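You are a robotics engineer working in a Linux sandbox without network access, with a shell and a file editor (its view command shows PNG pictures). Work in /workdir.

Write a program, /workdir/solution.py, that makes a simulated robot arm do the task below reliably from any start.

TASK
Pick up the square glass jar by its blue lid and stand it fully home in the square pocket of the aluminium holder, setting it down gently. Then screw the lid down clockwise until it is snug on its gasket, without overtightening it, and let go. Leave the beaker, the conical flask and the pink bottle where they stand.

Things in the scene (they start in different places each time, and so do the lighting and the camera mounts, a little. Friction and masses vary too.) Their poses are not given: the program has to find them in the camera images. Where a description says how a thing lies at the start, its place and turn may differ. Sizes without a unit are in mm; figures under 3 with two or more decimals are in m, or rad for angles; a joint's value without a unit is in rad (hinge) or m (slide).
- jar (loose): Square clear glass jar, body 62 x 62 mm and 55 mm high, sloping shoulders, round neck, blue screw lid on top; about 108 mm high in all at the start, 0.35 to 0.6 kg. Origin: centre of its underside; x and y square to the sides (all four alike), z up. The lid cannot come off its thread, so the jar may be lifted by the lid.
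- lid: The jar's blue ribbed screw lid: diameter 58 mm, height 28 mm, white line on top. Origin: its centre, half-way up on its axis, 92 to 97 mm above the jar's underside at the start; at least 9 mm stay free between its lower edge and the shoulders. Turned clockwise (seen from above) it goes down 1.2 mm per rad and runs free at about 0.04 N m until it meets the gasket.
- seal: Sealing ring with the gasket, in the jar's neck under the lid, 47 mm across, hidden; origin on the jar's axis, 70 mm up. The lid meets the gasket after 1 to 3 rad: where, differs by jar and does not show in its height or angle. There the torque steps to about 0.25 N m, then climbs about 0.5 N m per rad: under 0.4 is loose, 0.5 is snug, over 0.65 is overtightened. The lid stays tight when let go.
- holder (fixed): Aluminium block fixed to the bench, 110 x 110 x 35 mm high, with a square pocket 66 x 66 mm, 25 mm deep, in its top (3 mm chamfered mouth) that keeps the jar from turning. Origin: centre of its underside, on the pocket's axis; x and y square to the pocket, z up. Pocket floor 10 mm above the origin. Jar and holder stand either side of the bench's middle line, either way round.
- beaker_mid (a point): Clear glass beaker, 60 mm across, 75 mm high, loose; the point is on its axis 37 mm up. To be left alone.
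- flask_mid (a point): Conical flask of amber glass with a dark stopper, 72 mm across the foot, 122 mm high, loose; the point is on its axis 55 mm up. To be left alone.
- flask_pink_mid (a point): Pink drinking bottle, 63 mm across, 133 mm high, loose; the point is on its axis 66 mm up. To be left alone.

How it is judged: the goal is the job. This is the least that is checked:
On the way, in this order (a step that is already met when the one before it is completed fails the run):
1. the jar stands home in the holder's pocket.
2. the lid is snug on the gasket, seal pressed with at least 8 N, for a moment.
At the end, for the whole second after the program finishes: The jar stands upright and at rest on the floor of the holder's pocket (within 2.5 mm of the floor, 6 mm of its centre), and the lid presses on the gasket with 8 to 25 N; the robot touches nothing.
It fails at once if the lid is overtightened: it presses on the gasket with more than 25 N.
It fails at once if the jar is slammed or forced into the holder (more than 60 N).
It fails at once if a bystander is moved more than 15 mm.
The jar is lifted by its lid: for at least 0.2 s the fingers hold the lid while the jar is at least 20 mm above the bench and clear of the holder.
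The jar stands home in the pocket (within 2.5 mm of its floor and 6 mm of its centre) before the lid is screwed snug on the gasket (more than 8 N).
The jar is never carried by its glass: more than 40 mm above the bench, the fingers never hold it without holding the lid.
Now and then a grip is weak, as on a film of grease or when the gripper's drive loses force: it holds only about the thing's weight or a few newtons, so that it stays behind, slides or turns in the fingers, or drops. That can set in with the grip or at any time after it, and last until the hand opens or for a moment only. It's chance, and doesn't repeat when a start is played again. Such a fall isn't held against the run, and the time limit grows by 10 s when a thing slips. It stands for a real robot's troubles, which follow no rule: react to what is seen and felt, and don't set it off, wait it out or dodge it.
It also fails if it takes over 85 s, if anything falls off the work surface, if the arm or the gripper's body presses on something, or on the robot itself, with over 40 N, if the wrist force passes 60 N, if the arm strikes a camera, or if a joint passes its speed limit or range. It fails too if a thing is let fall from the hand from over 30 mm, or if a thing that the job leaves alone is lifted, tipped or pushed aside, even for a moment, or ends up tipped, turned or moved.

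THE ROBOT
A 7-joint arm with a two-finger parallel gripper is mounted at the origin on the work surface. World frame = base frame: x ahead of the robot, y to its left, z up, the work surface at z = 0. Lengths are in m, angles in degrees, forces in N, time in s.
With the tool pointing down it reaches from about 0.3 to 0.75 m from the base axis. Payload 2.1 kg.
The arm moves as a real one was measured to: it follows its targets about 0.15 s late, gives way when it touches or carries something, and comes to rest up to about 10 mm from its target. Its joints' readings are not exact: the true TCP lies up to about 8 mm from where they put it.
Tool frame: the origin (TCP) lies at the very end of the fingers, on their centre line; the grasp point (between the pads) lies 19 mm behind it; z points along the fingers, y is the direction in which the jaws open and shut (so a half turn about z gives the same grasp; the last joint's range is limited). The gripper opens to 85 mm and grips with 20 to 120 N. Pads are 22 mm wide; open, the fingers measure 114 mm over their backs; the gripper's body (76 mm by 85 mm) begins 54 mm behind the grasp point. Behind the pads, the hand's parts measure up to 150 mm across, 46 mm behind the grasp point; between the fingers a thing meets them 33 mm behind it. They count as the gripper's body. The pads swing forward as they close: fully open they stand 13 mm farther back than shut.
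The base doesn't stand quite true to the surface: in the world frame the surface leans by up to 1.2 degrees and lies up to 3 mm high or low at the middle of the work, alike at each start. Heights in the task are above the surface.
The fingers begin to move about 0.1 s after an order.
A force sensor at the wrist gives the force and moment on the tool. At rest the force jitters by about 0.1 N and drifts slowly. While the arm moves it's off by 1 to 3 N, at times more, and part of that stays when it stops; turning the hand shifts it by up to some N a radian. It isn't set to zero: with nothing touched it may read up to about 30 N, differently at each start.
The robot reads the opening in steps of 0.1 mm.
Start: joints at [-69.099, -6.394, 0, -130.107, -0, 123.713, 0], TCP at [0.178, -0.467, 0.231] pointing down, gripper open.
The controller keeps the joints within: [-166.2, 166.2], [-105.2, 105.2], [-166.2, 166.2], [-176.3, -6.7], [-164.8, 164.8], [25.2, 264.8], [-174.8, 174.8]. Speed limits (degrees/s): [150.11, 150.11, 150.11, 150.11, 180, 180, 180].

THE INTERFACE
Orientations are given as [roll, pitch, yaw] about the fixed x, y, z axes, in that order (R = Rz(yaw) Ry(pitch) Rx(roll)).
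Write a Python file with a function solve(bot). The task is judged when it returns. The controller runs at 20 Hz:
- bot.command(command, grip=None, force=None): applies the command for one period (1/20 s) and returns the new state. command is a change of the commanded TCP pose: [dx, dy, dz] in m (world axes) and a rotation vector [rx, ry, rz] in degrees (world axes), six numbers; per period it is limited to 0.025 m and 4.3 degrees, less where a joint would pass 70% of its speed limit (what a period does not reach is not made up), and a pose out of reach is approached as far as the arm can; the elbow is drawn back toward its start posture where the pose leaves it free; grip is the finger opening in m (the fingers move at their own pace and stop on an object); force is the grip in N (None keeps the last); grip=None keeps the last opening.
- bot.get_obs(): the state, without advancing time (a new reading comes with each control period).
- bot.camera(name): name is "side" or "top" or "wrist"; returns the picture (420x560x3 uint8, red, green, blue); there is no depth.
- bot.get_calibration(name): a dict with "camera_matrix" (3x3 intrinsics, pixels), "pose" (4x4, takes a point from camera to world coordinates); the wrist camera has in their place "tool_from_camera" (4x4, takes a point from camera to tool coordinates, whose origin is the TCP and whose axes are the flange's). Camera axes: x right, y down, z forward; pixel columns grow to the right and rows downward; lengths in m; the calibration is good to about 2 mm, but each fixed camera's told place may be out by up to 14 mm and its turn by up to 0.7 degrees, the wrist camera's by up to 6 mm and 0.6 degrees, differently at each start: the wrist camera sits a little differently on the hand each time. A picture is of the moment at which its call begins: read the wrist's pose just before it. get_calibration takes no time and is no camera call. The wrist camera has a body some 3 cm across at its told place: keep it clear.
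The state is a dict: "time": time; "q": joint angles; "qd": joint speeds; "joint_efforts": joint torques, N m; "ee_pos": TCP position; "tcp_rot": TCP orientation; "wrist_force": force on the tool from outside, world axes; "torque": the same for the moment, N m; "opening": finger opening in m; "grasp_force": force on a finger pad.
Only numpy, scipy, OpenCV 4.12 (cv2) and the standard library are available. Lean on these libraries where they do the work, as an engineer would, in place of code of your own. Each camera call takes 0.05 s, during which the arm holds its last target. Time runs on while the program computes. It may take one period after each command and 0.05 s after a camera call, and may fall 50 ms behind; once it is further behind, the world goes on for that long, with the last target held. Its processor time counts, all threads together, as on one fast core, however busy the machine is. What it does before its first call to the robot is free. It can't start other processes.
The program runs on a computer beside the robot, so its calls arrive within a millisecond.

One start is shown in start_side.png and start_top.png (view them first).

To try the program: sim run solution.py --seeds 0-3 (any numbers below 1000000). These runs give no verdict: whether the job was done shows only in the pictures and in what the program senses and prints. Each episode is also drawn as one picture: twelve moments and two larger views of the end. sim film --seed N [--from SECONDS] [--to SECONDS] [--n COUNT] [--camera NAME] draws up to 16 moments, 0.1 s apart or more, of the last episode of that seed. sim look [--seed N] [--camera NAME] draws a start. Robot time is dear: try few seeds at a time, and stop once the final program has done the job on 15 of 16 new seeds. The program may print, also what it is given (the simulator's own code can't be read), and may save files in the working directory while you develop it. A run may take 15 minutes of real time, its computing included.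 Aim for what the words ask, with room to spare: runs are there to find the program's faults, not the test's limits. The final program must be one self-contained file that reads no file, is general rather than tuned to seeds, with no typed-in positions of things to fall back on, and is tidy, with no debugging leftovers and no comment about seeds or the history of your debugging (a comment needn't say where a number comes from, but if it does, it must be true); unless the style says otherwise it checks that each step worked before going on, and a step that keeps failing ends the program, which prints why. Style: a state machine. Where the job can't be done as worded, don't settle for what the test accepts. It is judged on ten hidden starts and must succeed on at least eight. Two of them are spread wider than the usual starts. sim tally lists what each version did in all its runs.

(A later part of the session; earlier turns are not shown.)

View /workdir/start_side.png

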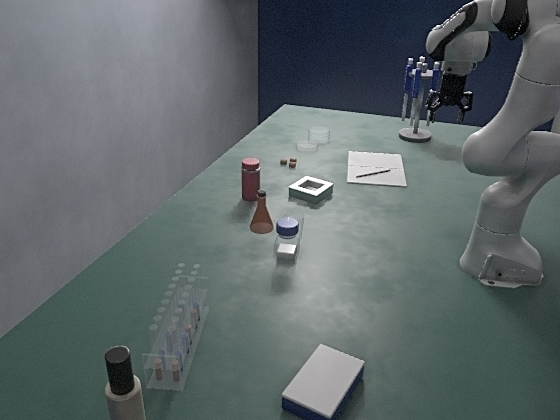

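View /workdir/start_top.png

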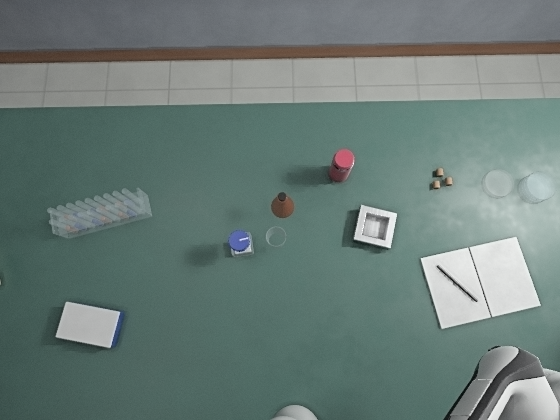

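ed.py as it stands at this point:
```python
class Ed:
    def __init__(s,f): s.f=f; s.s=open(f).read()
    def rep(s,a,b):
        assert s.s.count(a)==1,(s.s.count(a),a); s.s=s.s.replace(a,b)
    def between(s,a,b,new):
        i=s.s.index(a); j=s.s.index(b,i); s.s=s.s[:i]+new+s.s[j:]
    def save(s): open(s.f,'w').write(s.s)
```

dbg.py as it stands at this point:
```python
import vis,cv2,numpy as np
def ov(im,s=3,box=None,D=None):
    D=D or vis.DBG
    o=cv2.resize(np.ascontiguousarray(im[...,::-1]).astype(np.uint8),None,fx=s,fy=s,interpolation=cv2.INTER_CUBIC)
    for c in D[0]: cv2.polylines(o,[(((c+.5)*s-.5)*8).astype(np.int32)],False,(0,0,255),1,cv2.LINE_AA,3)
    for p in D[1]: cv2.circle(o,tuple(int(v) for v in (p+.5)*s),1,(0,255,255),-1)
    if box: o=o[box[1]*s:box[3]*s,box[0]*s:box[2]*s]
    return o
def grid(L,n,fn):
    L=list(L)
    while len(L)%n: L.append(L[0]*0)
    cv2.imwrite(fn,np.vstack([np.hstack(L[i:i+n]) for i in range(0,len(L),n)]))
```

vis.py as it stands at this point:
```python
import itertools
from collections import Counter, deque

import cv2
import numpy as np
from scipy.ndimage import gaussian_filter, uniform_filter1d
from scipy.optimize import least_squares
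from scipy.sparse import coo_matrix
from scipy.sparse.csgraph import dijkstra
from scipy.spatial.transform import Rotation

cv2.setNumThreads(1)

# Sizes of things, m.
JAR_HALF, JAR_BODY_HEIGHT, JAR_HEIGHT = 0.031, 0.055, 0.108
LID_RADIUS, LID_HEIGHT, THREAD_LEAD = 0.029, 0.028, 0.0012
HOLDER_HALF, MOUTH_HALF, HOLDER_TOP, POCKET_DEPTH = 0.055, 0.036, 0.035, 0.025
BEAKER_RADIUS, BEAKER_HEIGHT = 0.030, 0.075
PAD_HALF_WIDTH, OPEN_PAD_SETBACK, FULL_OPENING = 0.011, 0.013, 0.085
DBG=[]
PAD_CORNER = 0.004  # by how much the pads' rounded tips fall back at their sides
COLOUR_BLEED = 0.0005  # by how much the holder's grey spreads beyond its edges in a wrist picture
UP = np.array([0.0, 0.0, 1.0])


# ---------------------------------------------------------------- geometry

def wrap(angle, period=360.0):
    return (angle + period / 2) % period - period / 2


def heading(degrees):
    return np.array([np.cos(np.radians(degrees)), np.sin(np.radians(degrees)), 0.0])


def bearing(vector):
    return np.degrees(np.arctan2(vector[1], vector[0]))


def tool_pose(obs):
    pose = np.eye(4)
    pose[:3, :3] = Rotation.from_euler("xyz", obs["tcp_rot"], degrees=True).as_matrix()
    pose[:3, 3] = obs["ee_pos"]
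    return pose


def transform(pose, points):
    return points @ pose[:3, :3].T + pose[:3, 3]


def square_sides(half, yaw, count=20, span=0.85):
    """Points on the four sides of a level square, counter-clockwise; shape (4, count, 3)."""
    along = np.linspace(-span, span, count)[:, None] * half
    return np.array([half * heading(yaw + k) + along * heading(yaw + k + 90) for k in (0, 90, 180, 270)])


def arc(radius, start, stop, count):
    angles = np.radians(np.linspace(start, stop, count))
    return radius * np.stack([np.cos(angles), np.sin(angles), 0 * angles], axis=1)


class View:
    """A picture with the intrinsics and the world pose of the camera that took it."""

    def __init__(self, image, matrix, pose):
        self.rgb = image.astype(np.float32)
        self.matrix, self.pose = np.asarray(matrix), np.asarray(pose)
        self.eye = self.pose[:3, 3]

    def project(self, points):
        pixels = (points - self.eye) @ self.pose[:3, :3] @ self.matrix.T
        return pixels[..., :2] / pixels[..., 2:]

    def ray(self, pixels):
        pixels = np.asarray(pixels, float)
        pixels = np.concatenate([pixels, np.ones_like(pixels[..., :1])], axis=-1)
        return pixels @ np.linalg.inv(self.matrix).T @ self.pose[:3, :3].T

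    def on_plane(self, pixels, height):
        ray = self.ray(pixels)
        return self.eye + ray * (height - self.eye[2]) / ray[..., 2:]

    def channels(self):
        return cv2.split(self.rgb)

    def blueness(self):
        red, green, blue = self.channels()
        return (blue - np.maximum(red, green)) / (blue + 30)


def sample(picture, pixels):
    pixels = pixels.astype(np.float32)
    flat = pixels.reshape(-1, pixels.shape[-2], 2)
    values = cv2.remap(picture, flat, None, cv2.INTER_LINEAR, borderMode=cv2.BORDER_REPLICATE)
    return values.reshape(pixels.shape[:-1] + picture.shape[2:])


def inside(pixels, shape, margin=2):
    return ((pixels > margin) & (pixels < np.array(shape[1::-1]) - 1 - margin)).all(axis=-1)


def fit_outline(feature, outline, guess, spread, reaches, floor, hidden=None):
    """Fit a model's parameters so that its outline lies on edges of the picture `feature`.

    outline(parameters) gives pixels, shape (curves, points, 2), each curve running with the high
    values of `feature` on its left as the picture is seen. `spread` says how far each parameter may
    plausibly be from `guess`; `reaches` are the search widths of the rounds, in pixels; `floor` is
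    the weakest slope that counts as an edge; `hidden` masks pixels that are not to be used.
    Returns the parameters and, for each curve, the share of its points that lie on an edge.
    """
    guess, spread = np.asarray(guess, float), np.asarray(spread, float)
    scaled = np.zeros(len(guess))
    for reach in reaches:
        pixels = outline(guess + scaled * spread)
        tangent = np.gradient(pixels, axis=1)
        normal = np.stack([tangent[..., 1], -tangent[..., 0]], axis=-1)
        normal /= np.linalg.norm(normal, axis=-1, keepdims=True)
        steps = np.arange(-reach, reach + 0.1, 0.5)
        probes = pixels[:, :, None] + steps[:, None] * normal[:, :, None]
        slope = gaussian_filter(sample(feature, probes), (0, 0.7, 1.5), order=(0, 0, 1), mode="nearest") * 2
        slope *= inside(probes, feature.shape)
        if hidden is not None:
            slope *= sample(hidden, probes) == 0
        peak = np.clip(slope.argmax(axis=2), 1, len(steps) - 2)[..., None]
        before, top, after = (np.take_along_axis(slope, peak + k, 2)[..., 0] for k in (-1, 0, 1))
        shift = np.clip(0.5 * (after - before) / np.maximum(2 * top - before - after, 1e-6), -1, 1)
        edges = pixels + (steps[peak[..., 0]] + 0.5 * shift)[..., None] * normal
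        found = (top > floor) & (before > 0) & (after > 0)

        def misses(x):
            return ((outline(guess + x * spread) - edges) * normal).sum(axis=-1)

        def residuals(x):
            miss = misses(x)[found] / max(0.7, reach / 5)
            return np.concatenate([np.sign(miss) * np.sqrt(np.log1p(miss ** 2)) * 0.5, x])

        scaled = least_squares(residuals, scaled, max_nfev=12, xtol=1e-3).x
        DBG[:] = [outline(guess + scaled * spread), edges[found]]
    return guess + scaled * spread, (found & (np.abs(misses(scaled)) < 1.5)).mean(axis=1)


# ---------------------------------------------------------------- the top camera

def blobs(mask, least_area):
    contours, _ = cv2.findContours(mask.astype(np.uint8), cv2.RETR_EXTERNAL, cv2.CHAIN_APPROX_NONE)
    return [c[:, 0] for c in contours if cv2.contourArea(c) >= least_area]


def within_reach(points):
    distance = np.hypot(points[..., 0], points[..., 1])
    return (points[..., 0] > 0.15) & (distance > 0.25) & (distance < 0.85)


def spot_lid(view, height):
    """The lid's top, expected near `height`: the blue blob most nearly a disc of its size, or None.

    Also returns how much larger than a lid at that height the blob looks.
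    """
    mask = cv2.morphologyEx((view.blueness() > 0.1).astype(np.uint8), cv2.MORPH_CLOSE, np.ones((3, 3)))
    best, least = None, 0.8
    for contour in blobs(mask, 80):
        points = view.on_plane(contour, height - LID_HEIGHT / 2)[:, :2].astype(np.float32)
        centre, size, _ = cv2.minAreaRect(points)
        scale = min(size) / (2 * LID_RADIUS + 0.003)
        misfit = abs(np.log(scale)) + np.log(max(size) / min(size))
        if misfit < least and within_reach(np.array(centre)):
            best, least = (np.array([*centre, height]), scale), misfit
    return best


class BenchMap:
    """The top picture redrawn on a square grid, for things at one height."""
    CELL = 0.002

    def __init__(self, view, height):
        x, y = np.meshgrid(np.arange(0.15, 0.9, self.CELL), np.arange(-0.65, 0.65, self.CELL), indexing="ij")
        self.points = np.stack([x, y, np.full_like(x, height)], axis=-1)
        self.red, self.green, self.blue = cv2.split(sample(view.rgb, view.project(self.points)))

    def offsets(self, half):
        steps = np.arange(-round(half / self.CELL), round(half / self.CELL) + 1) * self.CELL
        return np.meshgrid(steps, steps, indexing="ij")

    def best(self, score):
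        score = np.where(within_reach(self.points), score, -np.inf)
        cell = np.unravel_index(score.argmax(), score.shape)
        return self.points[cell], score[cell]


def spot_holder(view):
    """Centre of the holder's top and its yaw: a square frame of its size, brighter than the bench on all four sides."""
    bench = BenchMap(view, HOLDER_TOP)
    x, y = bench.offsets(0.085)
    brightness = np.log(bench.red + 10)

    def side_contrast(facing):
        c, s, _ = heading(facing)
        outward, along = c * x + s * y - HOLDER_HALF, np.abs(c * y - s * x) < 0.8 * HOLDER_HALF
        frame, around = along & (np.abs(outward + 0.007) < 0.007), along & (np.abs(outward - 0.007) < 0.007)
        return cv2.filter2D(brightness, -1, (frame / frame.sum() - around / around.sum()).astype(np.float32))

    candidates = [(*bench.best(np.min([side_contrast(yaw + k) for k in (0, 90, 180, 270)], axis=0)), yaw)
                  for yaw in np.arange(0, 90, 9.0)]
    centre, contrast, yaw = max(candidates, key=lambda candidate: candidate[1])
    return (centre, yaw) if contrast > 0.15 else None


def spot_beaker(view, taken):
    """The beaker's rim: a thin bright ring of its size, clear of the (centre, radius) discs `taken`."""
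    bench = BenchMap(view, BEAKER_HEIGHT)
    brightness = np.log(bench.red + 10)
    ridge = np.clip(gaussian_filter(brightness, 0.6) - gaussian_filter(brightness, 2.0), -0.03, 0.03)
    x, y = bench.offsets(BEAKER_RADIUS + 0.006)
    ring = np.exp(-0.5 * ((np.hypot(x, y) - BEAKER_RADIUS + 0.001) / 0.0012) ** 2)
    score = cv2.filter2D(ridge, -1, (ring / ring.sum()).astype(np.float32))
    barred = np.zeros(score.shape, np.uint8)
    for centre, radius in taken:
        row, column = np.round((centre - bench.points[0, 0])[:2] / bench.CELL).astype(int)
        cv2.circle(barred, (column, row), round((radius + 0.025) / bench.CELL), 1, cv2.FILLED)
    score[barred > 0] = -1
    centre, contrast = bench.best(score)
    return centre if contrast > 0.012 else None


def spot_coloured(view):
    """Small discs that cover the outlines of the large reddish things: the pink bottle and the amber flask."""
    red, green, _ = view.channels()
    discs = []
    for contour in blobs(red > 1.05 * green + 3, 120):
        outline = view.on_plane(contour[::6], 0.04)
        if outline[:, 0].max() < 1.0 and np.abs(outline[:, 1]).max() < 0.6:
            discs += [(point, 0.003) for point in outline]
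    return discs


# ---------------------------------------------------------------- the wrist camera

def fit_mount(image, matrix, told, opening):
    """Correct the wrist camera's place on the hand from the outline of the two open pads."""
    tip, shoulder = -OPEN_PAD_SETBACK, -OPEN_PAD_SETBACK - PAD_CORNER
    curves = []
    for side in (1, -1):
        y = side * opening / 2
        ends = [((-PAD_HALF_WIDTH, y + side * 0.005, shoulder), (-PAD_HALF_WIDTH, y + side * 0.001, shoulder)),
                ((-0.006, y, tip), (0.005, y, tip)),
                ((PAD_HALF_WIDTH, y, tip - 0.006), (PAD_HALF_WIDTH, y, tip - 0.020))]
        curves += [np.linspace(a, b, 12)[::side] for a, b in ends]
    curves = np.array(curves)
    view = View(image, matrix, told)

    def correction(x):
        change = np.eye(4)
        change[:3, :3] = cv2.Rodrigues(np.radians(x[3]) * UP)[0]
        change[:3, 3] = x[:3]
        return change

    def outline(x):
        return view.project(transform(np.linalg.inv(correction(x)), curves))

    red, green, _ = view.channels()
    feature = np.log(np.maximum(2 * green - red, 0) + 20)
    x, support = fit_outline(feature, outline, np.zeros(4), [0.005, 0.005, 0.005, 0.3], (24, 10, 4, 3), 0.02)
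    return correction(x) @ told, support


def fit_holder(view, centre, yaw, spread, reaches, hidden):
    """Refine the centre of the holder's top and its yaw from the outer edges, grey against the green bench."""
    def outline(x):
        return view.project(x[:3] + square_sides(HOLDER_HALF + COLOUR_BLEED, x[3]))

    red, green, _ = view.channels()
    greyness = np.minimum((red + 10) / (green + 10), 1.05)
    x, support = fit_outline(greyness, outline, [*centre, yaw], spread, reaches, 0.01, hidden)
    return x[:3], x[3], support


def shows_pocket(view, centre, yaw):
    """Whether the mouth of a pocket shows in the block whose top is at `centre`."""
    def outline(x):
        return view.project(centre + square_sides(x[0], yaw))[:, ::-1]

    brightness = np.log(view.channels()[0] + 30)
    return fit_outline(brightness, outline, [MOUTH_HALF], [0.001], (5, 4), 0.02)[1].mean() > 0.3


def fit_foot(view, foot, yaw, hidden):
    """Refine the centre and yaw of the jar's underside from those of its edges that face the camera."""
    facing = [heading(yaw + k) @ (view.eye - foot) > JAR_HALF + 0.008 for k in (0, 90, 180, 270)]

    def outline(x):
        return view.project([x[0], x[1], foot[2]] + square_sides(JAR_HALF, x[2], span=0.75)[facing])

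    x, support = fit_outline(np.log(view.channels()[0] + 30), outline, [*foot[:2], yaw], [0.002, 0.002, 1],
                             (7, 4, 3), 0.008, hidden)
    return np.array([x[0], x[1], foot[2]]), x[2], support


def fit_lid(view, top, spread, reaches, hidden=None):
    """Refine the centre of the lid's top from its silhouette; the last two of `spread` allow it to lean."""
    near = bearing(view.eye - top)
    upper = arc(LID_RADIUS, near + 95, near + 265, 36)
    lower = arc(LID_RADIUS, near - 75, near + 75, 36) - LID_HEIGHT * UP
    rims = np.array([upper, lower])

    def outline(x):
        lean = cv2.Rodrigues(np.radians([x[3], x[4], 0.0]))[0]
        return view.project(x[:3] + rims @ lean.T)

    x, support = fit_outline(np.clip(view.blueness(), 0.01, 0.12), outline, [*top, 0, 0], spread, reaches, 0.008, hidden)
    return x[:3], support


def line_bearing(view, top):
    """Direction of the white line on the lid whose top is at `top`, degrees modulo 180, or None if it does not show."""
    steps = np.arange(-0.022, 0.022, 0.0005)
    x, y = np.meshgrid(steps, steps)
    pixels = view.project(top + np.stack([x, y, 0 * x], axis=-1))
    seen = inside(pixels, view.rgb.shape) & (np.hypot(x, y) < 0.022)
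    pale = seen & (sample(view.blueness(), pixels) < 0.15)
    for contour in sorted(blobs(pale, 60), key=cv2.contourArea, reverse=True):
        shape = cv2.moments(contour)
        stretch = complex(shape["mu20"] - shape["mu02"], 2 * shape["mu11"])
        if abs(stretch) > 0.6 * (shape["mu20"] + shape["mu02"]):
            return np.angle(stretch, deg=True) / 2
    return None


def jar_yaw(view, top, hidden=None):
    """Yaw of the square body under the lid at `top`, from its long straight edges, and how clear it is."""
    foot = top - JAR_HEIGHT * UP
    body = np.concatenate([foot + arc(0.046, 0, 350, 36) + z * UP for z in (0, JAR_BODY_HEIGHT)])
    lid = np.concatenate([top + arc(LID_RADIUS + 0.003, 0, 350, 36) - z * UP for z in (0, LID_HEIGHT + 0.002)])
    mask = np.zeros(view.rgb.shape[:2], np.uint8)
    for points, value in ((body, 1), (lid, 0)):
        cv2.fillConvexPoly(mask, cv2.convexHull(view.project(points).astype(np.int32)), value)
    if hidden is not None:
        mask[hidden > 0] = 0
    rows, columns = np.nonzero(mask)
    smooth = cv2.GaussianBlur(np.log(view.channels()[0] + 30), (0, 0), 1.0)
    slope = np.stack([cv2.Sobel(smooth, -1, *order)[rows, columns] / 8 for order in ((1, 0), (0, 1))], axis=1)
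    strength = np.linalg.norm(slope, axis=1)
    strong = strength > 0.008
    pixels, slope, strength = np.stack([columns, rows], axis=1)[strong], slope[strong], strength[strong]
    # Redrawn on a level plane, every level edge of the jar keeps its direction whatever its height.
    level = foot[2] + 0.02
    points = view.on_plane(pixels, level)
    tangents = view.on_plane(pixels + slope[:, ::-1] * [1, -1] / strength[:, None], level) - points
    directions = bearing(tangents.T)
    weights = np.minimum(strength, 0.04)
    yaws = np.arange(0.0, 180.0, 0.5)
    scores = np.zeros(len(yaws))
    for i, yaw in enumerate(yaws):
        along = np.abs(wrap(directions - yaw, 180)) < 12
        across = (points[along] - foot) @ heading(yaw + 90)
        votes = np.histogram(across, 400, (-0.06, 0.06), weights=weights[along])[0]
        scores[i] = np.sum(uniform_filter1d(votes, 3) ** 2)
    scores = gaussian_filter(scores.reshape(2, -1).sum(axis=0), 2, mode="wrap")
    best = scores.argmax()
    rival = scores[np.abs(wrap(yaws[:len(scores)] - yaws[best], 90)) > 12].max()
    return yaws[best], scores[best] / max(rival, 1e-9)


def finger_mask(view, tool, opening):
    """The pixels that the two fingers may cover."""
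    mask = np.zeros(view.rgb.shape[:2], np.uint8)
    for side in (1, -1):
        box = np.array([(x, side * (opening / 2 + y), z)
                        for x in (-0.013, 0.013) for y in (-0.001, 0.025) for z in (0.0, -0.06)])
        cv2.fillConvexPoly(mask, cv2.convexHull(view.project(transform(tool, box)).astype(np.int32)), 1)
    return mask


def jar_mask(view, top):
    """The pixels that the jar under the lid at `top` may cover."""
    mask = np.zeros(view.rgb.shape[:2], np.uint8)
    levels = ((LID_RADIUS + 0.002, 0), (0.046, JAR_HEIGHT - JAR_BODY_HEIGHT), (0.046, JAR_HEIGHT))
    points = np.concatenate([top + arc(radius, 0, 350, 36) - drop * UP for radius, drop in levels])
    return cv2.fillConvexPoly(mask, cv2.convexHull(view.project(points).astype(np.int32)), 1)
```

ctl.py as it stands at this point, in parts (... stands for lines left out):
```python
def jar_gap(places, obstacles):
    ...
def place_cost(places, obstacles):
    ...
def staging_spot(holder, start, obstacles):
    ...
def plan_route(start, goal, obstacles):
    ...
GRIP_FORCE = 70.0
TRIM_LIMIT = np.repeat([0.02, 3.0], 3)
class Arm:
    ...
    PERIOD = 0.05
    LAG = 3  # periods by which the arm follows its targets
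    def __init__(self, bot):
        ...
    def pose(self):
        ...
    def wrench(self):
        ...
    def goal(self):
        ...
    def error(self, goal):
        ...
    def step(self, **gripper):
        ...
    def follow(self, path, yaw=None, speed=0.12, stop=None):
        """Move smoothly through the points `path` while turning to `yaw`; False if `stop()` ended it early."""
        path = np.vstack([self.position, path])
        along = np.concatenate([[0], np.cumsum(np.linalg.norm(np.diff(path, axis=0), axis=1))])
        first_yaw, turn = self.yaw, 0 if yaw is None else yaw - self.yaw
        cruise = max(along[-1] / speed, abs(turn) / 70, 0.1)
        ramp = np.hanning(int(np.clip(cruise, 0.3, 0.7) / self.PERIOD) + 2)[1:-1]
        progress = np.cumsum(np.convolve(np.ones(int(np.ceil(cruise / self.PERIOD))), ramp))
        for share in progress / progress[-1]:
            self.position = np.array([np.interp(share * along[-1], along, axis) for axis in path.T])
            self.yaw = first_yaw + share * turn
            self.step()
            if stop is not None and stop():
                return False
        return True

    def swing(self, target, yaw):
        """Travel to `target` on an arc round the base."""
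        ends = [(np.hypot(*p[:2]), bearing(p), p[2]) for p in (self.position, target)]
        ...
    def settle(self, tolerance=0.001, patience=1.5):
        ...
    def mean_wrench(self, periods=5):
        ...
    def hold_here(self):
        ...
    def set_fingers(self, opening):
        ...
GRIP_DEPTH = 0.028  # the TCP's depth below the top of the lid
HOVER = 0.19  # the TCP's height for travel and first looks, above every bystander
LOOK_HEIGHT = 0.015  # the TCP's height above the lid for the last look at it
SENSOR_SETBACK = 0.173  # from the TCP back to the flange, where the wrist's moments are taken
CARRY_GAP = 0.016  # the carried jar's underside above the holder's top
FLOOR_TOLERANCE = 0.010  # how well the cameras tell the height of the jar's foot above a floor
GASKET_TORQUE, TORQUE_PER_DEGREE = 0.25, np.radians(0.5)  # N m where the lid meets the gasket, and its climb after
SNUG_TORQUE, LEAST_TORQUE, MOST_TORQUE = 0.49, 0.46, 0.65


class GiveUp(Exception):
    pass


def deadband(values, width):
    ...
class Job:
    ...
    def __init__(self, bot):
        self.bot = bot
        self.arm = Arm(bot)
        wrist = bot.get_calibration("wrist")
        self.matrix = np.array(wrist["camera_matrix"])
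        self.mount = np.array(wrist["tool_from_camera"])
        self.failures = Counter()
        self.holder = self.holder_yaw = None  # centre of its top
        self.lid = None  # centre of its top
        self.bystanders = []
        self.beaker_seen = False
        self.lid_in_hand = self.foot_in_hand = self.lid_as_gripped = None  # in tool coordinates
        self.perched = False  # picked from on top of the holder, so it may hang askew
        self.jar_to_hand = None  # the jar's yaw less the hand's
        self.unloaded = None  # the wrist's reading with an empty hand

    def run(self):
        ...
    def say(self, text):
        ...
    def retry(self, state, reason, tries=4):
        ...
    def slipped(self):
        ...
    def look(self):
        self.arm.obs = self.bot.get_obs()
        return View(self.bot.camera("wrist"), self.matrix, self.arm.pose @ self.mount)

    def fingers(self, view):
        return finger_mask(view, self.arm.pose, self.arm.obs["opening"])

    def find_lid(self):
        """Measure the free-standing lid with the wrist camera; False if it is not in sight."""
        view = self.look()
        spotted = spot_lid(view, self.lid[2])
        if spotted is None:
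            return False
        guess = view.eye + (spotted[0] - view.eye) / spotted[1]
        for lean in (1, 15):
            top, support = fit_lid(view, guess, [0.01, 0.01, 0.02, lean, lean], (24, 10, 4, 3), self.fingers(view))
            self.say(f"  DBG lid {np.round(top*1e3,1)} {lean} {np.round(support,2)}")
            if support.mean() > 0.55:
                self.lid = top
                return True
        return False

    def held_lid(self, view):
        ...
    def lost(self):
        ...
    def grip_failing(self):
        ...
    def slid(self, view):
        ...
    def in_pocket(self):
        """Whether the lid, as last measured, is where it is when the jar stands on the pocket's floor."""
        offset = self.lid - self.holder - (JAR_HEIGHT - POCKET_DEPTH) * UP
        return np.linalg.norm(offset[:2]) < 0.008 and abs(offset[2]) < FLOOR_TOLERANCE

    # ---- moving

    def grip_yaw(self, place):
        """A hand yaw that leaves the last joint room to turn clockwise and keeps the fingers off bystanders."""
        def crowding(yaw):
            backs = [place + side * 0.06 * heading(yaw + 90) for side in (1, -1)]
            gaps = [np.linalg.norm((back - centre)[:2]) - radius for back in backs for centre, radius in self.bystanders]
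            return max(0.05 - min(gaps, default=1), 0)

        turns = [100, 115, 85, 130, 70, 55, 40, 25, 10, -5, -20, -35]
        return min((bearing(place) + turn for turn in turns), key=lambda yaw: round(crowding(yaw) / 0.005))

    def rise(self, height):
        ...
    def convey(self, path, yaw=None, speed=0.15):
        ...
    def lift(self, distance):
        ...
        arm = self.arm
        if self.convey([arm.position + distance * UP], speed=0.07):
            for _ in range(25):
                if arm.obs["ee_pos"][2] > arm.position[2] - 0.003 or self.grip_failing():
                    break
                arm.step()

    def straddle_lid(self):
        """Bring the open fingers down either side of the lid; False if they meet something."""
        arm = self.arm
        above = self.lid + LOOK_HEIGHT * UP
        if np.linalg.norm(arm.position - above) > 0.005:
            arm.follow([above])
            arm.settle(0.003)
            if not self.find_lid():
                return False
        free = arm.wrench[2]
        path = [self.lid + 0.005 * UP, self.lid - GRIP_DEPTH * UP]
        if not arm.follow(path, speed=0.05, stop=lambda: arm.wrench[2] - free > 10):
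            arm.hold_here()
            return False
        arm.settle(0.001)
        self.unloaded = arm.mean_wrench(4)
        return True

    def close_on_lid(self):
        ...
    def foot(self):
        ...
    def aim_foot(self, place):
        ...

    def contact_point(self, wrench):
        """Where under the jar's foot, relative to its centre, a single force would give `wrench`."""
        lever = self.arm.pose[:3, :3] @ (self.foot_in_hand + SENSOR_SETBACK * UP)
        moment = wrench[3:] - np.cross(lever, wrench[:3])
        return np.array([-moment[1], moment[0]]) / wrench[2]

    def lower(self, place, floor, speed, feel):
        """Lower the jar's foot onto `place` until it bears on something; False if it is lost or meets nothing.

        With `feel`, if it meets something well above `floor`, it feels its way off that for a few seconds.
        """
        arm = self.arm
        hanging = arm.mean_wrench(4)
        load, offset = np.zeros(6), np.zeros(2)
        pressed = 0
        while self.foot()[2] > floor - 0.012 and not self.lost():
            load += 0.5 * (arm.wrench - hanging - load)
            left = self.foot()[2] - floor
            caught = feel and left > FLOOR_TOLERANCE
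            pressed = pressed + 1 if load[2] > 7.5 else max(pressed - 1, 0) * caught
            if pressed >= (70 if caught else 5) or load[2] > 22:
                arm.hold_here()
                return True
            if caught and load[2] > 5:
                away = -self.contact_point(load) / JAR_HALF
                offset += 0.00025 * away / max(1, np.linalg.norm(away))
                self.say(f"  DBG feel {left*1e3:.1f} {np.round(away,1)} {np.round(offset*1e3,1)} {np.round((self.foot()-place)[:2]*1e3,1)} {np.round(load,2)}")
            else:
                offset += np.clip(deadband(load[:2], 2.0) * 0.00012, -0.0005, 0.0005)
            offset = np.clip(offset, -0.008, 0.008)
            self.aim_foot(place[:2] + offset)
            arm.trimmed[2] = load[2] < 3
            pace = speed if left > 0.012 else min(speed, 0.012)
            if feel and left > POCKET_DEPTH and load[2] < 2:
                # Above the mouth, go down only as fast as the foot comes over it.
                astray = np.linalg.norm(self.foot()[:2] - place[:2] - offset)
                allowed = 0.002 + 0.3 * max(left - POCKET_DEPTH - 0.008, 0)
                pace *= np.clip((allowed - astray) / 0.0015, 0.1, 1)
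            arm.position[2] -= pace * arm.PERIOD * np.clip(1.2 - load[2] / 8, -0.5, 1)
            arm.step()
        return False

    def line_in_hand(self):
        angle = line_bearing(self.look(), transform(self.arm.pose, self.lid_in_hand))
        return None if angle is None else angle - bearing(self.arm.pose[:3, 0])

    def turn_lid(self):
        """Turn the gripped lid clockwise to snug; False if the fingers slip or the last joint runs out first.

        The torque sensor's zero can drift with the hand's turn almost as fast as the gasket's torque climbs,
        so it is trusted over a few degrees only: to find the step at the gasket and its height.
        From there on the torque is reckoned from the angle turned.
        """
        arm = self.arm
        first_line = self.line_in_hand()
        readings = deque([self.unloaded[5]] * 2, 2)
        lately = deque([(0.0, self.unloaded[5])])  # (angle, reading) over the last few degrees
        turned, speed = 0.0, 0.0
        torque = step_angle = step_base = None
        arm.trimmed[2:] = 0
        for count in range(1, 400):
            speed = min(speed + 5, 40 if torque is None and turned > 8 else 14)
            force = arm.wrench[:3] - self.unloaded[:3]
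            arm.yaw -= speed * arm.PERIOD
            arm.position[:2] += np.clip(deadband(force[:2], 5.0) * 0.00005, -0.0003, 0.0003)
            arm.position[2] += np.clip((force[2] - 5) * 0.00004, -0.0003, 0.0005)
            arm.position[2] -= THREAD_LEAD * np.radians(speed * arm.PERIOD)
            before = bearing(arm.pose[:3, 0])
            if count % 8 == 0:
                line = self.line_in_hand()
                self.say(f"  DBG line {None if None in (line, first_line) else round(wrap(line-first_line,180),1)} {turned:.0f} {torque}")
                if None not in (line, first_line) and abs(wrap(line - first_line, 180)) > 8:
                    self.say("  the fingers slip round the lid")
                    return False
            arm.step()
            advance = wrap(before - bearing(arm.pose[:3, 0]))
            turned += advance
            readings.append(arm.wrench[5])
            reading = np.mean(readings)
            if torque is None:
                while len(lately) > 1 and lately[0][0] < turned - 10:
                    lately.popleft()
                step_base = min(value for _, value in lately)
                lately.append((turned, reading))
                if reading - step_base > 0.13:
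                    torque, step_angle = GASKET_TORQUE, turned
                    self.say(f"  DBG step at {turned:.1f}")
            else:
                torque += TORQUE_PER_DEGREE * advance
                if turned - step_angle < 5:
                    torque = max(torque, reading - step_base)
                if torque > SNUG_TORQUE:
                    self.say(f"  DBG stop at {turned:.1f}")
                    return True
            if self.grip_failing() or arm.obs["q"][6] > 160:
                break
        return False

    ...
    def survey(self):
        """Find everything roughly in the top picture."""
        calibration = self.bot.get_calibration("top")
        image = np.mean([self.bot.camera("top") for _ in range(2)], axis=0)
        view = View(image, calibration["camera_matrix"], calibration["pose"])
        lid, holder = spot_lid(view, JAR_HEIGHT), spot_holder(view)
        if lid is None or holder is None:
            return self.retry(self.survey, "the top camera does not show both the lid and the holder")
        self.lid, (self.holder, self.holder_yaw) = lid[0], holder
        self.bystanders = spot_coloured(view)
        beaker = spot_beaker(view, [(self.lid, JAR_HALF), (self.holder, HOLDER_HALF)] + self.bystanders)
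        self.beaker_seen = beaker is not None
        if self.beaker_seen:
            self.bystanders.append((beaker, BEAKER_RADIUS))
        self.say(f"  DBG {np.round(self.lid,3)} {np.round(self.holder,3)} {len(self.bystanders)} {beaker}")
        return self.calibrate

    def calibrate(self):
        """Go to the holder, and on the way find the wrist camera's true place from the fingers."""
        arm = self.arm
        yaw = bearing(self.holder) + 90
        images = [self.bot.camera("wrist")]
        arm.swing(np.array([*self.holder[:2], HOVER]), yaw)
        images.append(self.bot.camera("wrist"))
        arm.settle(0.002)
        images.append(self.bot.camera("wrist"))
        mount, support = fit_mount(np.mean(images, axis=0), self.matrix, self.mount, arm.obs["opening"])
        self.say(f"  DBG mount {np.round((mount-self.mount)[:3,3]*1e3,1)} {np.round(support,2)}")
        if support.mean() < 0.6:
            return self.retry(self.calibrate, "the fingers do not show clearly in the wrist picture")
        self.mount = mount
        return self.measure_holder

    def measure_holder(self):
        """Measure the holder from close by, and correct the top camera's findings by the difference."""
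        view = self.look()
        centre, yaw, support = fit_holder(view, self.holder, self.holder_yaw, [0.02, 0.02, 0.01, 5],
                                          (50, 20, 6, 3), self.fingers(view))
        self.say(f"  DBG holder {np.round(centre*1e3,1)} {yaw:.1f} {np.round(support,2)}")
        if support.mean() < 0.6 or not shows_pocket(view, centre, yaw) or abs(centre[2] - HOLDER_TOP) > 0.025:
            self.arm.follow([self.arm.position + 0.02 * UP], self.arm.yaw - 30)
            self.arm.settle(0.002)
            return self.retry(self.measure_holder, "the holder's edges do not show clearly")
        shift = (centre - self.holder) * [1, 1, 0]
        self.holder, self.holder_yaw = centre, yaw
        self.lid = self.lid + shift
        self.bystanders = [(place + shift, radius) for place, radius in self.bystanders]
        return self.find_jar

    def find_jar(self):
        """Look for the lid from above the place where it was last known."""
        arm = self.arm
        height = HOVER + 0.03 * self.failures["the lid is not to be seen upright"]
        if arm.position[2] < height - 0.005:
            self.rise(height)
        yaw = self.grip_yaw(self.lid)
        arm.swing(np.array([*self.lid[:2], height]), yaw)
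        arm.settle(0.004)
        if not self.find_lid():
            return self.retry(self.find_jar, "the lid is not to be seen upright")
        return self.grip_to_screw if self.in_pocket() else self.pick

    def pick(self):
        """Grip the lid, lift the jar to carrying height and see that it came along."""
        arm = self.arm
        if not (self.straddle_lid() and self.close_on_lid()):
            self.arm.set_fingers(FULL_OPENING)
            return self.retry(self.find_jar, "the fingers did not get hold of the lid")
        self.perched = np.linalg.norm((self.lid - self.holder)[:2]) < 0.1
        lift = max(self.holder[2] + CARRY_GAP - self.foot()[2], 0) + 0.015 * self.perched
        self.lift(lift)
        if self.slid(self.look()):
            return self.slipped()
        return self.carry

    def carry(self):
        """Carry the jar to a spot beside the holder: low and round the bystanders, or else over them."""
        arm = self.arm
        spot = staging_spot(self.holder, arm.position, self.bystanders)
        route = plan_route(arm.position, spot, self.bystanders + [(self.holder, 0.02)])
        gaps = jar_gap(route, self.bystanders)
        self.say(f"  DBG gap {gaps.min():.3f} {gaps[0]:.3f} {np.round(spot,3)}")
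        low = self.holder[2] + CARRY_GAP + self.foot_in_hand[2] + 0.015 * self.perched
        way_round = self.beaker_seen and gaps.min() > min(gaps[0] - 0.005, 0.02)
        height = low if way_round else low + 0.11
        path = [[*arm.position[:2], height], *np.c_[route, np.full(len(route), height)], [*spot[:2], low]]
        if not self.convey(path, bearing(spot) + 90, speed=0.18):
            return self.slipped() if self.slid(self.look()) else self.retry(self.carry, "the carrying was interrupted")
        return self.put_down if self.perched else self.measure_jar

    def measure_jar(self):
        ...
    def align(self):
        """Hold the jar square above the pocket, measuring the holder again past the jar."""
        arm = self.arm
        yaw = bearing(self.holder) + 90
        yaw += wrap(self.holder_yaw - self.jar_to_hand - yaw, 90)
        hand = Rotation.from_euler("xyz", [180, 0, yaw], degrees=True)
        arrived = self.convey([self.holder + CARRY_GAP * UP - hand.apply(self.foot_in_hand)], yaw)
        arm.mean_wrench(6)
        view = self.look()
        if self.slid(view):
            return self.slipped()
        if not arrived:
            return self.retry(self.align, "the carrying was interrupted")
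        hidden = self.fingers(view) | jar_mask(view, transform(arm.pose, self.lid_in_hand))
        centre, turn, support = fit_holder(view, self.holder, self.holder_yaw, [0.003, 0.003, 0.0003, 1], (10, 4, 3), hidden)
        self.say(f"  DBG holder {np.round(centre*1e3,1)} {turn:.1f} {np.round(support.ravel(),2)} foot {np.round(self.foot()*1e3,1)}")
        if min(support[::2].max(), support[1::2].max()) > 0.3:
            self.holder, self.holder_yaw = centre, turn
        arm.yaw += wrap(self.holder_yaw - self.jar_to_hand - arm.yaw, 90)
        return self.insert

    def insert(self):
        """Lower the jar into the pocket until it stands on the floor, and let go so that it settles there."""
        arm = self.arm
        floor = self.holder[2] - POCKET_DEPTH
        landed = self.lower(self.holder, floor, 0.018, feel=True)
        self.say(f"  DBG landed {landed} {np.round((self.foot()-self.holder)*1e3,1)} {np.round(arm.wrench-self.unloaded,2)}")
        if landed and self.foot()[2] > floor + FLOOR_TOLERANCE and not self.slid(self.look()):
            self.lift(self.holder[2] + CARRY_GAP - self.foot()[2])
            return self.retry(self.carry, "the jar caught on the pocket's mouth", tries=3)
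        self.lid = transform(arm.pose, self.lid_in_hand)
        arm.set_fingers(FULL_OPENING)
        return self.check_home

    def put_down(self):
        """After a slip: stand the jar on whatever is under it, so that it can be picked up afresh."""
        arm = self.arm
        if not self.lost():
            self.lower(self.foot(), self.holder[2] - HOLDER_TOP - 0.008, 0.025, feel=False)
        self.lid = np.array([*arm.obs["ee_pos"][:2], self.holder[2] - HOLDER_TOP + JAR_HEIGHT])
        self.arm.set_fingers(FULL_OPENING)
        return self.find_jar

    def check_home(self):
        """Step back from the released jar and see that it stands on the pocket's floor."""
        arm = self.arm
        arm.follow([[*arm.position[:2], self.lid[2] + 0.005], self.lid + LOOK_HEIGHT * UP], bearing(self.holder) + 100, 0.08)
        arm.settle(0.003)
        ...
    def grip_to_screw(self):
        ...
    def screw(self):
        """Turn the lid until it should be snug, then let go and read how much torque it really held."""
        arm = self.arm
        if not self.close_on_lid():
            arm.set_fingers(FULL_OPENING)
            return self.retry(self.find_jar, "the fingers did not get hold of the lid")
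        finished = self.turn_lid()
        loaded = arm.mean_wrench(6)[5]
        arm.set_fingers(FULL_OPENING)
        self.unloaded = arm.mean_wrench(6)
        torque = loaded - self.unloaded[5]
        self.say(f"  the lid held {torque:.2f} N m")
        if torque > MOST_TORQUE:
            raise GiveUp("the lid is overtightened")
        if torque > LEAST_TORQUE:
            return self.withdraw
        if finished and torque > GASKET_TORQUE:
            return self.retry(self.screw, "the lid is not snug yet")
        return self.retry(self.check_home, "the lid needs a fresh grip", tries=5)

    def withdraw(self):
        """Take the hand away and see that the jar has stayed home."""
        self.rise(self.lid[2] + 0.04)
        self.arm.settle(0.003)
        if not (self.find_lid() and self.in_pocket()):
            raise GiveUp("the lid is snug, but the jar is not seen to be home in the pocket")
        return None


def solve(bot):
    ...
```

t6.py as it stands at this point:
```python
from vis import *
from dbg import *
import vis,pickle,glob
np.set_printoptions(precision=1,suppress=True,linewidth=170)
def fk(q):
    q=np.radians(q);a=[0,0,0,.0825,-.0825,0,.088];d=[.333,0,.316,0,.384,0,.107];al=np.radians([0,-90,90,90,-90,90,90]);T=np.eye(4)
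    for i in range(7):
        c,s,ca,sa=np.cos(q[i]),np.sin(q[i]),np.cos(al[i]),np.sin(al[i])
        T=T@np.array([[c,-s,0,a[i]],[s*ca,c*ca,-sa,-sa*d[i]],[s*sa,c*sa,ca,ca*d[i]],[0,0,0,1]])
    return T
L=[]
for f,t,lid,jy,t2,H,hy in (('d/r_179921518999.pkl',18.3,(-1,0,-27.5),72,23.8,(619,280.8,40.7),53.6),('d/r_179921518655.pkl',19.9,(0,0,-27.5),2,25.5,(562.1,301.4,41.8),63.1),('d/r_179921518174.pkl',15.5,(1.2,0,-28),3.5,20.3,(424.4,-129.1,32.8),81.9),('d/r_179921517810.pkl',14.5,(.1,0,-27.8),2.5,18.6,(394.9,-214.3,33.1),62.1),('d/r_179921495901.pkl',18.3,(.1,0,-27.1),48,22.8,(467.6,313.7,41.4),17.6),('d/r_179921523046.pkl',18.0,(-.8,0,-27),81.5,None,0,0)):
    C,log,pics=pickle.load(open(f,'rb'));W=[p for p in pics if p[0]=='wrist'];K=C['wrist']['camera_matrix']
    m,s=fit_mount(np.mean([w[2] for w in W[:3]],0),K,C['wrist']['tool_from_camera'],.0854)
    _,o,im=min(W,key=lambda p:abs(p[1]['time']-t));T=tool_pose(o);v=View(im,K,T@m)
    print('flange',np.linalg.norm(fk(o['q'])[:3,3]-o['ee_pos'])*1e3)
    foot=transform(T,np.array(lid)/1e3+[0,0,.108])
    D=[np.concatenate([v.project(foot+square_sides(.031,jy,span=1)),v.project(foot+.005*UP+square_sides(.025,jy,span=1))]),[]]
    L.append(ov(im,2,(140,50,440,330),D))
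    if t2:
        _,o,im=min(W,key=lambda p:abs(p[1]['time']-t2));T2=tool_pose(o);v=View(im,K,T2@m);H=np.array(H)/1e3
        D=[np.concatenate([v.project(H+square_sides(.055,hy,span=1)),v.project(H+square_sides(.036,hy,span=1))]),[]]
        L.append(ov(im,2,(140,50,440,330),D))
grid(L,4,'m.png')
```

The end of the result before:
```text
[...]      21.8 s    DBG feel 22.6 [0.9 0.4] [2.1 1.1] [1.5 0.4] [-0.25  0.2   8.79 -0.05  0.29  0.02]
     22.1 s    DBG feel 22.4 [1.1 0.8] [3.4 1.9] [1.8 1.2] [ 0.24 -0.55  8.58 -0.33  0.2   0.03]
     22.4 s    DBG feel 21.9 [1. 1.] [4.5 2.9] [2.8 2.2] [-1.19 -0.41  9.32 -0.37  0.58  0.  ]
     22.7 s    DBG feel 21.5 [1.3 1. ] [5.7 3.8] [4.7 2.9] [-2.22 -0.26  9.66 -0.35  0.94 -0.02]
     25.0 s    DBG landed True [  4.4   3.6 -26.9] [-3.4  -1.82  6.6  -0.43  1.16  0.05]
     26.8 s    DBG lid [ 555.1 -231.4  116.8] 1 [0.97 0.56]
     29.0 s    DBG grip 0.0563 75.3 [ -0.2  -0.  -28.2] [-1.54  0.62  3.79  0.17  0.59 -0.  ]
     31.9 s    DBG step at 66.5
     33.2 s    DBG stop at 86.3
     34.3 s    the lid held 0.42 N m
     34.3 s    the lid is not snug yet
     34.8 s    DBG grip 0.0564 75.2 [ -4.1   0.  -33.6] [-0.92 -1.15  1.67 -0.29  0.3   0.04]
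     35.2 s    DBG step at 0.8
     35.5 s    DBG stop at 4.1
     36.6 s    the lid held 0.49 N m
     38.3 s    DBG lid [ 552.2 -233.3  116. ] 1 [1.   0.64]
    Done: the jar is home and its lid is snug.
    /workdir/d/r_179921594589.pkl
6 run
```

```bash
cd /workdir; python3 - <<'E'
from ed import Ed
v=Ed('vis.py')
v.between("def within_reach","def spot_lid",'''def within_reach(points):
    """Whether points lie on the bench ahead of the robot, where the arm can work on them."""
    distance = np.hypot(points[..., 0], points[..., 1])
    return (points[..., 0] > 0.22) & (np.abs(points[..., 1]) < 0.55) & (distance > 0.26) & (distance < 0.82)


''')
v.rep("np.arange(0.15, 0.9, self.CELL), np.arange(-0.65, 0.65, self.CELL)","np.arange(0.13, 0.91, self.CELL), np.arange(-0.64, 0.64, self.CELL)")
v.between("    def best(self, score)","def spot_holder",'''    def best(self, score, taken):
        """The place within reach, outside the (centre, radius) discs `taken`, with the highest score; and that score."""
        barred = (~within_reach(self.points)).astype(np.uint8)
        for centre, radius in taken:
            row, column = np.round((centre - self.points[0, 0])[:2] / self.CELL).astype(int)
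            cv2.circle(barred, (column, row), round(radius / self.CELL), 1, cv2.FILLED)
        score = np.where(barred, -np.inf, score)
        cell = np.unravel_index(score.argmax(), score.shape)
        return self.points[cell], score[cell]


''')
v.rep("def spot_holder(view):","def spot_holder(view, taken):")
v.rep("for k in (0, 90, 180, 270)], axis=0)), yaw)","for k in (0, 90, 180, 270)], axis=0), taken), yaw)")
v.between("    barred = np.zeros(score.shape","    return centre if contrast","    centre, contrast = bench.best(score, [(centre, radius + 0.025) for centre, radius in taken])\n")
v.between("    def outline(x):\n        return view.project(centre + square_sides(x[0]","def fit_foot",'''    brightness = np.log(view.channels()[0] + 30)
    rings = np.array([square_sides(MOUTH_HALF + step, yaw) for step in np.arange(-0.008, 0.003, 0.0005)])
    profiles = sample(brightness, view.project(centre + rings)).mean(axis=2)
    DBG[:]=[np.ptp(profiles, axis=0)]
    return np.sum(np.ptp(profiles, axis=0) > 0.08) >= 3


''')
v.rep("square_sides(JAR_HALF, x[2], span=0.75)","square_sides(JAR_HALF - FOOT_BEVEL, x[2], span=0.75)")
v.rep("COLOUR_BLEED =","FOOT_BEVEL = 0.0012  # by how much the jar's bevelled underside looks smaller than its body\nCOLOUR_BLEED =")
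v.save()

c=Ed('ctl.py')
c.between("    def lower(self","    def line_in_hand",'''    def lower(self, place, lowest, speed, mouth=None):
        """Lower the jar's foot onto `place` until it bears on something; returns the load that this makes.

        Returns None if the jar is lost, or if the foot gets down to the height `lowest` and meets nothing.
        Above the height `mouth` it goes down only as fast as the foot comes over `place`.
        """
        arm = self.arm
        hanging = arm.mean_wrench(4)
        place, load = np.array(place), np.zeros(6)
        pressed = 0
        for _ in range(240):
            height = self.foot()[2]
            if height < lowest or self.lost():
                break
            load += 0.5 * (arm.wrench - hanging - load)
            pressed = pressed + 1 if load[2] > 6.5 else 0
            if pressed >= 4 or load[2] > 18:
                arm.hold_here()
                return load
            place[:2] += np.clip(deadband(load[:2], 2.0) * 0.00012, -0.0005, 0.0005)
            self.aim_foot(place)
            pace = (speed if height - lowest > 0.024 else 0.012) * np.clip(1.2 - load[2] / 8, 0, 1)
            if mouth is not None and height > mouth and load[2] < 2:
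                astray = np.linalg.norm((self.foot() - place)[:2])
                allowed = 0.002 + 0.3 * max(height - mouth - 0.008, 0)
                pace *= np.clip((allowed - astray) / 0.0015, 0.15, 1)
            arm.trimmed[2] = load[2] < 3
            arm.position[2] -= pace * arm.PERIOD
            arm.step()
        arm.hold_here()
        return None

''')
c.between("    def insert(self)","    def put_down",'''    def insert(self):
        """Lower the jar into the pocket until it stands on the floor, and let go so that it settles there."""
        arm = self.arm
        floor = self.holder[2] - POCKET_DEPTH
        load = self.lower(self.entry, floor - 0.012, 0.018, mouth=self.holder[2])
        self.say(f"  DBG landed {np.round((self.foot()-self.holder)*1e3,1)} {None if load is None else (np.round(load,2), np.round(self.contact_point(load)*1e3))}")
        if self.foot()[2] < floor + FLOOR_TOLERANCE or self.lost():
            self.lid = transform(arm.pose, self.lid_in_hand)
            arm.set_fingers(FULL_OPENING)
            return self.check_home
        if self.slid(self.look()):
            return self.slipped()
        caught = "the jar caught on the pocket's mouth"
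        if load is None or self.failures[caught] == 3:
            self.lift(self.holder[2] + CARRY_GAP - self.foot()[2])
            return self.retry(self.carry, caught, tries=7)
        contact = self.contact_point(load)
        self.entry[:2] = self.foot()[:2] - 0.0025 * contact / max(np.linalg.norm(contact), JAR_HALF)
        self.lift(0.008)
        return self.retry(self.insert, caught, tries=7)

''')
c.rep("        return self.insert\n","        self.entry = self.holder.copy()\n        return self.insert\n")
c.rep("        self.jar_to_hand = None","        self.entry = None  # where the jar's foot is aimed\n        self.jar_to_hand = None")
c.rep("self.lower(self.foot(), self.holder[2] - HOLDER_TOP - 0.008, 0.025, feel=False)","self.lower(self.foot(), self.holder[2] - HOLDER_TOP - 0.015, 0.025)")
c.between("    def grip_yaw","    def rise",'''    def grip_yaw(self, place, preferred=()):
        """A hand yaw that keeps the fingers off bystanders and the last joint well toward its counter-clockwise end."""
        def crowding(yaw):
            backs = [place + side * 0.06 * heading(yaw + 90) for side in (1, -1)]
            gaps = [np.linalg.norm((back - centre)[:2]) - radius for back in backs for centre, radius in self.bystanders]
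            return round(max(0.025 - min(gaps, default=1), 0) / 0.005)

        turns = [100, 115, 85, 130, 70, 55, 40, 25, 10, -5, -20, -35]
        return min([*preferred, *(bearing(place) + turn for turn in turns)], key=crowding)

''')
c.rep("def find_lid(self):","def find_lid(self, view):")
c.rep('''False if it is not in sight."""
        view = self.look()
''','''False if it is not in sight."""
''')
c.rep('''        if not self.find_lid():
            return self.retry(self.find_jar, "the lid is not to be seen upright")
        return self.grip_to_screw if self.in_pocket() else self.pick
''','''        view = self.look()
        if not self.find_lid(view):
            return self.retry(self.find_jar, "the lid is not to be seen upright")
        if self.in_pocket():
            return self.grip_to_screw
        # Gripped cornerwise, the jar shows the wrist camera two edges of its foot.
        middle = bearing(self.lid) + 90
        cornerwise = middle + wrap(jar_yaw(view, self.lid, self.fingers(view))[0] + 45 - middle, 90)
        self.pick_yaw = self.grip_yaw(self.lid, [cornerwise, cornerwise - 90])
        return self.pick
''')
c.s=c.s.replace("self.find_lid()","self.find_lid(self.look())")
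c.rep("def straddle_lid(self):","def straddle_lid(self, yaw=None):")
c.rep("arm.follow([above])","arm.follow([above], yaw)")
c.rep("self.straddle_lid() and self.close_on_lid()","self.straddle_lid(self.pick_yaw) and self.close_on_lid()")
c.rep("        self.perched = False","        self.pick_yaw = None\n        self.perched = False")
c.rep("yaw = bearing(route[-1]) + 90","XX") if 0 else None
c.rep("if not self.convey(path, bearing(spot) + 90, speed=0.18):","if not self.convey(path, self.squared_yaw(), speed=0.18):")
c.rep('''        yaw = bearing(self.holder) + 90
        yaw += wrap(self.holder_yaw - self.jar_to_hand - yaw, 90)
''','''        yaw = self.squared_yaw()
''')
c.rep("    def rise(",'''    def squared_yaw(self):
        """The hand yaw at the holder that puts the jar square to the pocket."""
        middle = bearing(self.holder) + 90
        return middle + wrap(self.holder_yaw - self.jar_to_hand - middle, 90)

    def rise(''')
c.rep('''        cornerwise = middle + wrap(jar_yaw(view, self.lid, self.fingers(view))[0] + 45 - middle, 90)
        self.pick_yaw = self.grip_yaw(self.lid, [cornerwise, cornerwise - 90])
''','''        body_yaw = jar_yaw(view, self.lid, self.fingers(view))[0]
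        cornerwise = middle + wrap(body_yaw + 45 - middle, 90)
        self.pick_yaw = self.grip_yaw(self.lid, [cornerwise, cornerwise - 90])
        self.jar_to_hand = body_yaw - self.pick_yaw
''')
c.rep("        yaw = self.squared_yaw()\n","        yaw = arm.yaw + wrap(self.holder_yaw - self.jar_to_hand - arm.yaw, 90)\n")
c.between("        if finished and torque > GASKET_TORQUE","    def withdraw",'''        return self.retry(self.check_home, "the lid is not snug yet", tries=5)

''')
c.rep("        finished = self.turn_lid()\n        loaded = arm.mean_wrench(6)[5]\n","        self.turn_lid()\n        loaded = arm.mean_wrench(6)[5]\n        self.lid[2] = transform(arm.pose, self.lid_in_hand)[2]\n")
c.rep('to snug; False if the fingers slip or the last joint runs out first.','to snug, stopping early if the fingers slip or the last joint runs out.')
c.rep('''round the lid")
                    return False''','''round the lid")
                    return''')
c.rep('''                    return True
            if self.grip_failing() or arm.obs["q"][6] > 160:
                break
        return False
''','''                    return
            if self.grip_failing() or arm.obs["q"][6] > 160:
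                return
''')
c.rep("MOST_TORQUE = 0.49,","MOST_TORQUE = 0.505,")
c.between("        calibration = self.bot.get_calibration(\"top\")","        if lid is None or",'''        if self.overview is None:
            calibration = self.bot.get_calibration("top")
            image = np.mean([self.bot.camera("top") for _ in range(2)], axis=0)
            self.overview = View(image, calibration["camera_matrix"], calibration["pose"])
        view = self.overview
        lid, holder = spot_lid(view, JAR_HEIGHT), spot_holder(view, self.decoys)
''')
c.rep('''            return self.retry(self.survey, "the top camera''','''            self.overview = None
            return self.retry(self.survey, "the top camera''')
c.rep("        self.bystanders = []\n","        self.overview = None  # the top camera's picture of the start\n        self.decoys = []  # discs round things that proved not to be the holder\n        self.bystanders = []\n")
c.between("            self.arm.follow([self.arm.position + 0.02","        shift = (centre",'''            unclear = "the holder does not show where it was expected"
            if self.failures[unclear] % 2:
                self.decoys.append((self.holder, HOLDER_HALF))
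                return self.retry(self.survey, unclear, tries=6)
            self.arm.follow([self.arm.position], self.arm.yaw - 40)
            self.arm.settle(0.002)
            return self.retry(self.measure_holder, unclear, tries=6)
''')
c.rep("fit_mount(np.mean(images, axis=0), self.matrix, self.mount,","fit_mount(np.mean(images, axis=0), self.matrix, self.told_mount,")
c.rep('self.mount = np.array(wrist["tool_from_camera"])','self.mount = self.told_mount = np.array(wrist["tool_from_camera"])')
c.save()
E
cat > t13.py <<'E'
from vis import *
from dbg import *
import vis,pickle,glob,time
np.set_printoptions(precision=2,suppress=True,linewidth=190)
seen=set();L=[]
for f in sorted(glob.glob('d/r_*'))[::-1]+['d/r_179921523046.pkl']:
    C,log,pics=pickle.load(open(f,'rb'));k=round(C['top']['pose'][0][3],4)
    if k in seen and '523046' not in f: continue
    seen.add(k);W=[p for p in pics if p[0]=='wrist'];K=C['wrist']['camera_matrix']
    top=View(pics[0][2],C['top']['camera_matrix'],C['top']['pose']);H,hy=spot_holder(top,[]);d=spot_holder(top,[(H,.055)])
    m,s=fit_mount(np.mean([w[2] for w in W[:3]],0),K,C['wrist']['tool_from_camera'],.0854)
    _,o,im=W[3];v=View(im,K,tool_pose(o)@m)
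    if '523046' in f: H,hy=np.array([.296,.556,.035]),77
    c,y,s=fit_holder(v,H,hy,[.02,.02,.01,5],(50,20,6,3),None);print(f,H,d,s,shows_pocket(v,c,y),vis.DBG[0])
    if '587963' in f: cv2.imwrite('m.png',pics[0][2][...,::-1])
E
python3 t13.py
```

View /workdir/m.png

```text
d/r_179921594589.pkl [ 0.55 -0.22  0.04] None [1. 1. 1. 1.] True [0.23 0.7  0.69 0.28]
d/r_179921592688.pkl [0.4  0.16 0.04] None [1. 1. 1. 1.] True [0.33 0.26 0.62 0.67]
d/r_179921591576.pkl [0.49 0.1  0.04] (array([0.29, 0.54, 0.04]), np.float64(36.0)) [1. 1. 1. 1.] True [0.26 0.3  0.65 0.82]
d/r_179921591056.pkl [ 0.47 -0.28  0.04] None [1. 1. 1. 1.] True [0.25 0.39 0.38 0.83]
d/r_179921590872.pkl [0.45 0.26 0.04] None [1. 1. 1. 1.] True [0.33 0.27 0.56 0.54]
d/r_179921587963.pkl [ 0.59 -0.24  0.04] None [0. 0. 0. 0.] False [0.03 0.   0.07 0.1 ]
d/r_179921568274.pkl [0.63 0.29 0.04] None [1. 1. 1. 1.] True [0.33 0.23 0.64 0.61]
d/r_179921567862.pkl [0.54 0.32 0.04] None [1. 1. 1. 1.] True [0.26 0.26 0.53 0.6 ]
d/r_179921567528.pkl [ 0.53 -0.24  0.04] (array([0.29, 0.55, 0.04]), np.float64(36.0)) [1.  1.  0.9 1. ] True [0.36 0.54 0.77 0.33]
d/r_179921550052.pkl [0.55 0.3  0.04] (array([0.3 , 0.54, 0.04]), np.float64(27.0)) [1. 1. 1. 1.] True [0.27 0.28 0.48 0.66]
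d/r_179921523046.pkl [0.3  0.56 0.04] (array([0.29, 0.55, 0.04]), np.float64(36.0)) [0. 1. 1. 1.] False [0.   0.01 0.01 0.01]
d/r_179921518174.pkl [ 0.41 -0.11  0.04] None [1. 1. 1. 1.] True [0.27 0.48 0.5  0.42]
d/r_179921517810.pkl [ 0.39 -0.22  0.04] None [1. 1. 1. 1.] True [0.45 0.22 0.7  0.85]
d/r_179921495901.pkl [0.47 0.31 0.04] None [1. 1. 1. 1.] True [0.46 0.29 0.48 0.58]
d/r_179921523046.pkl [0.3  0.56 0.04] (array([0.29, 0.55, 0.04]), np.float64(36.0)) [0. 1. 1. 1.] False [0.   0.01 0.01 0.01]
```

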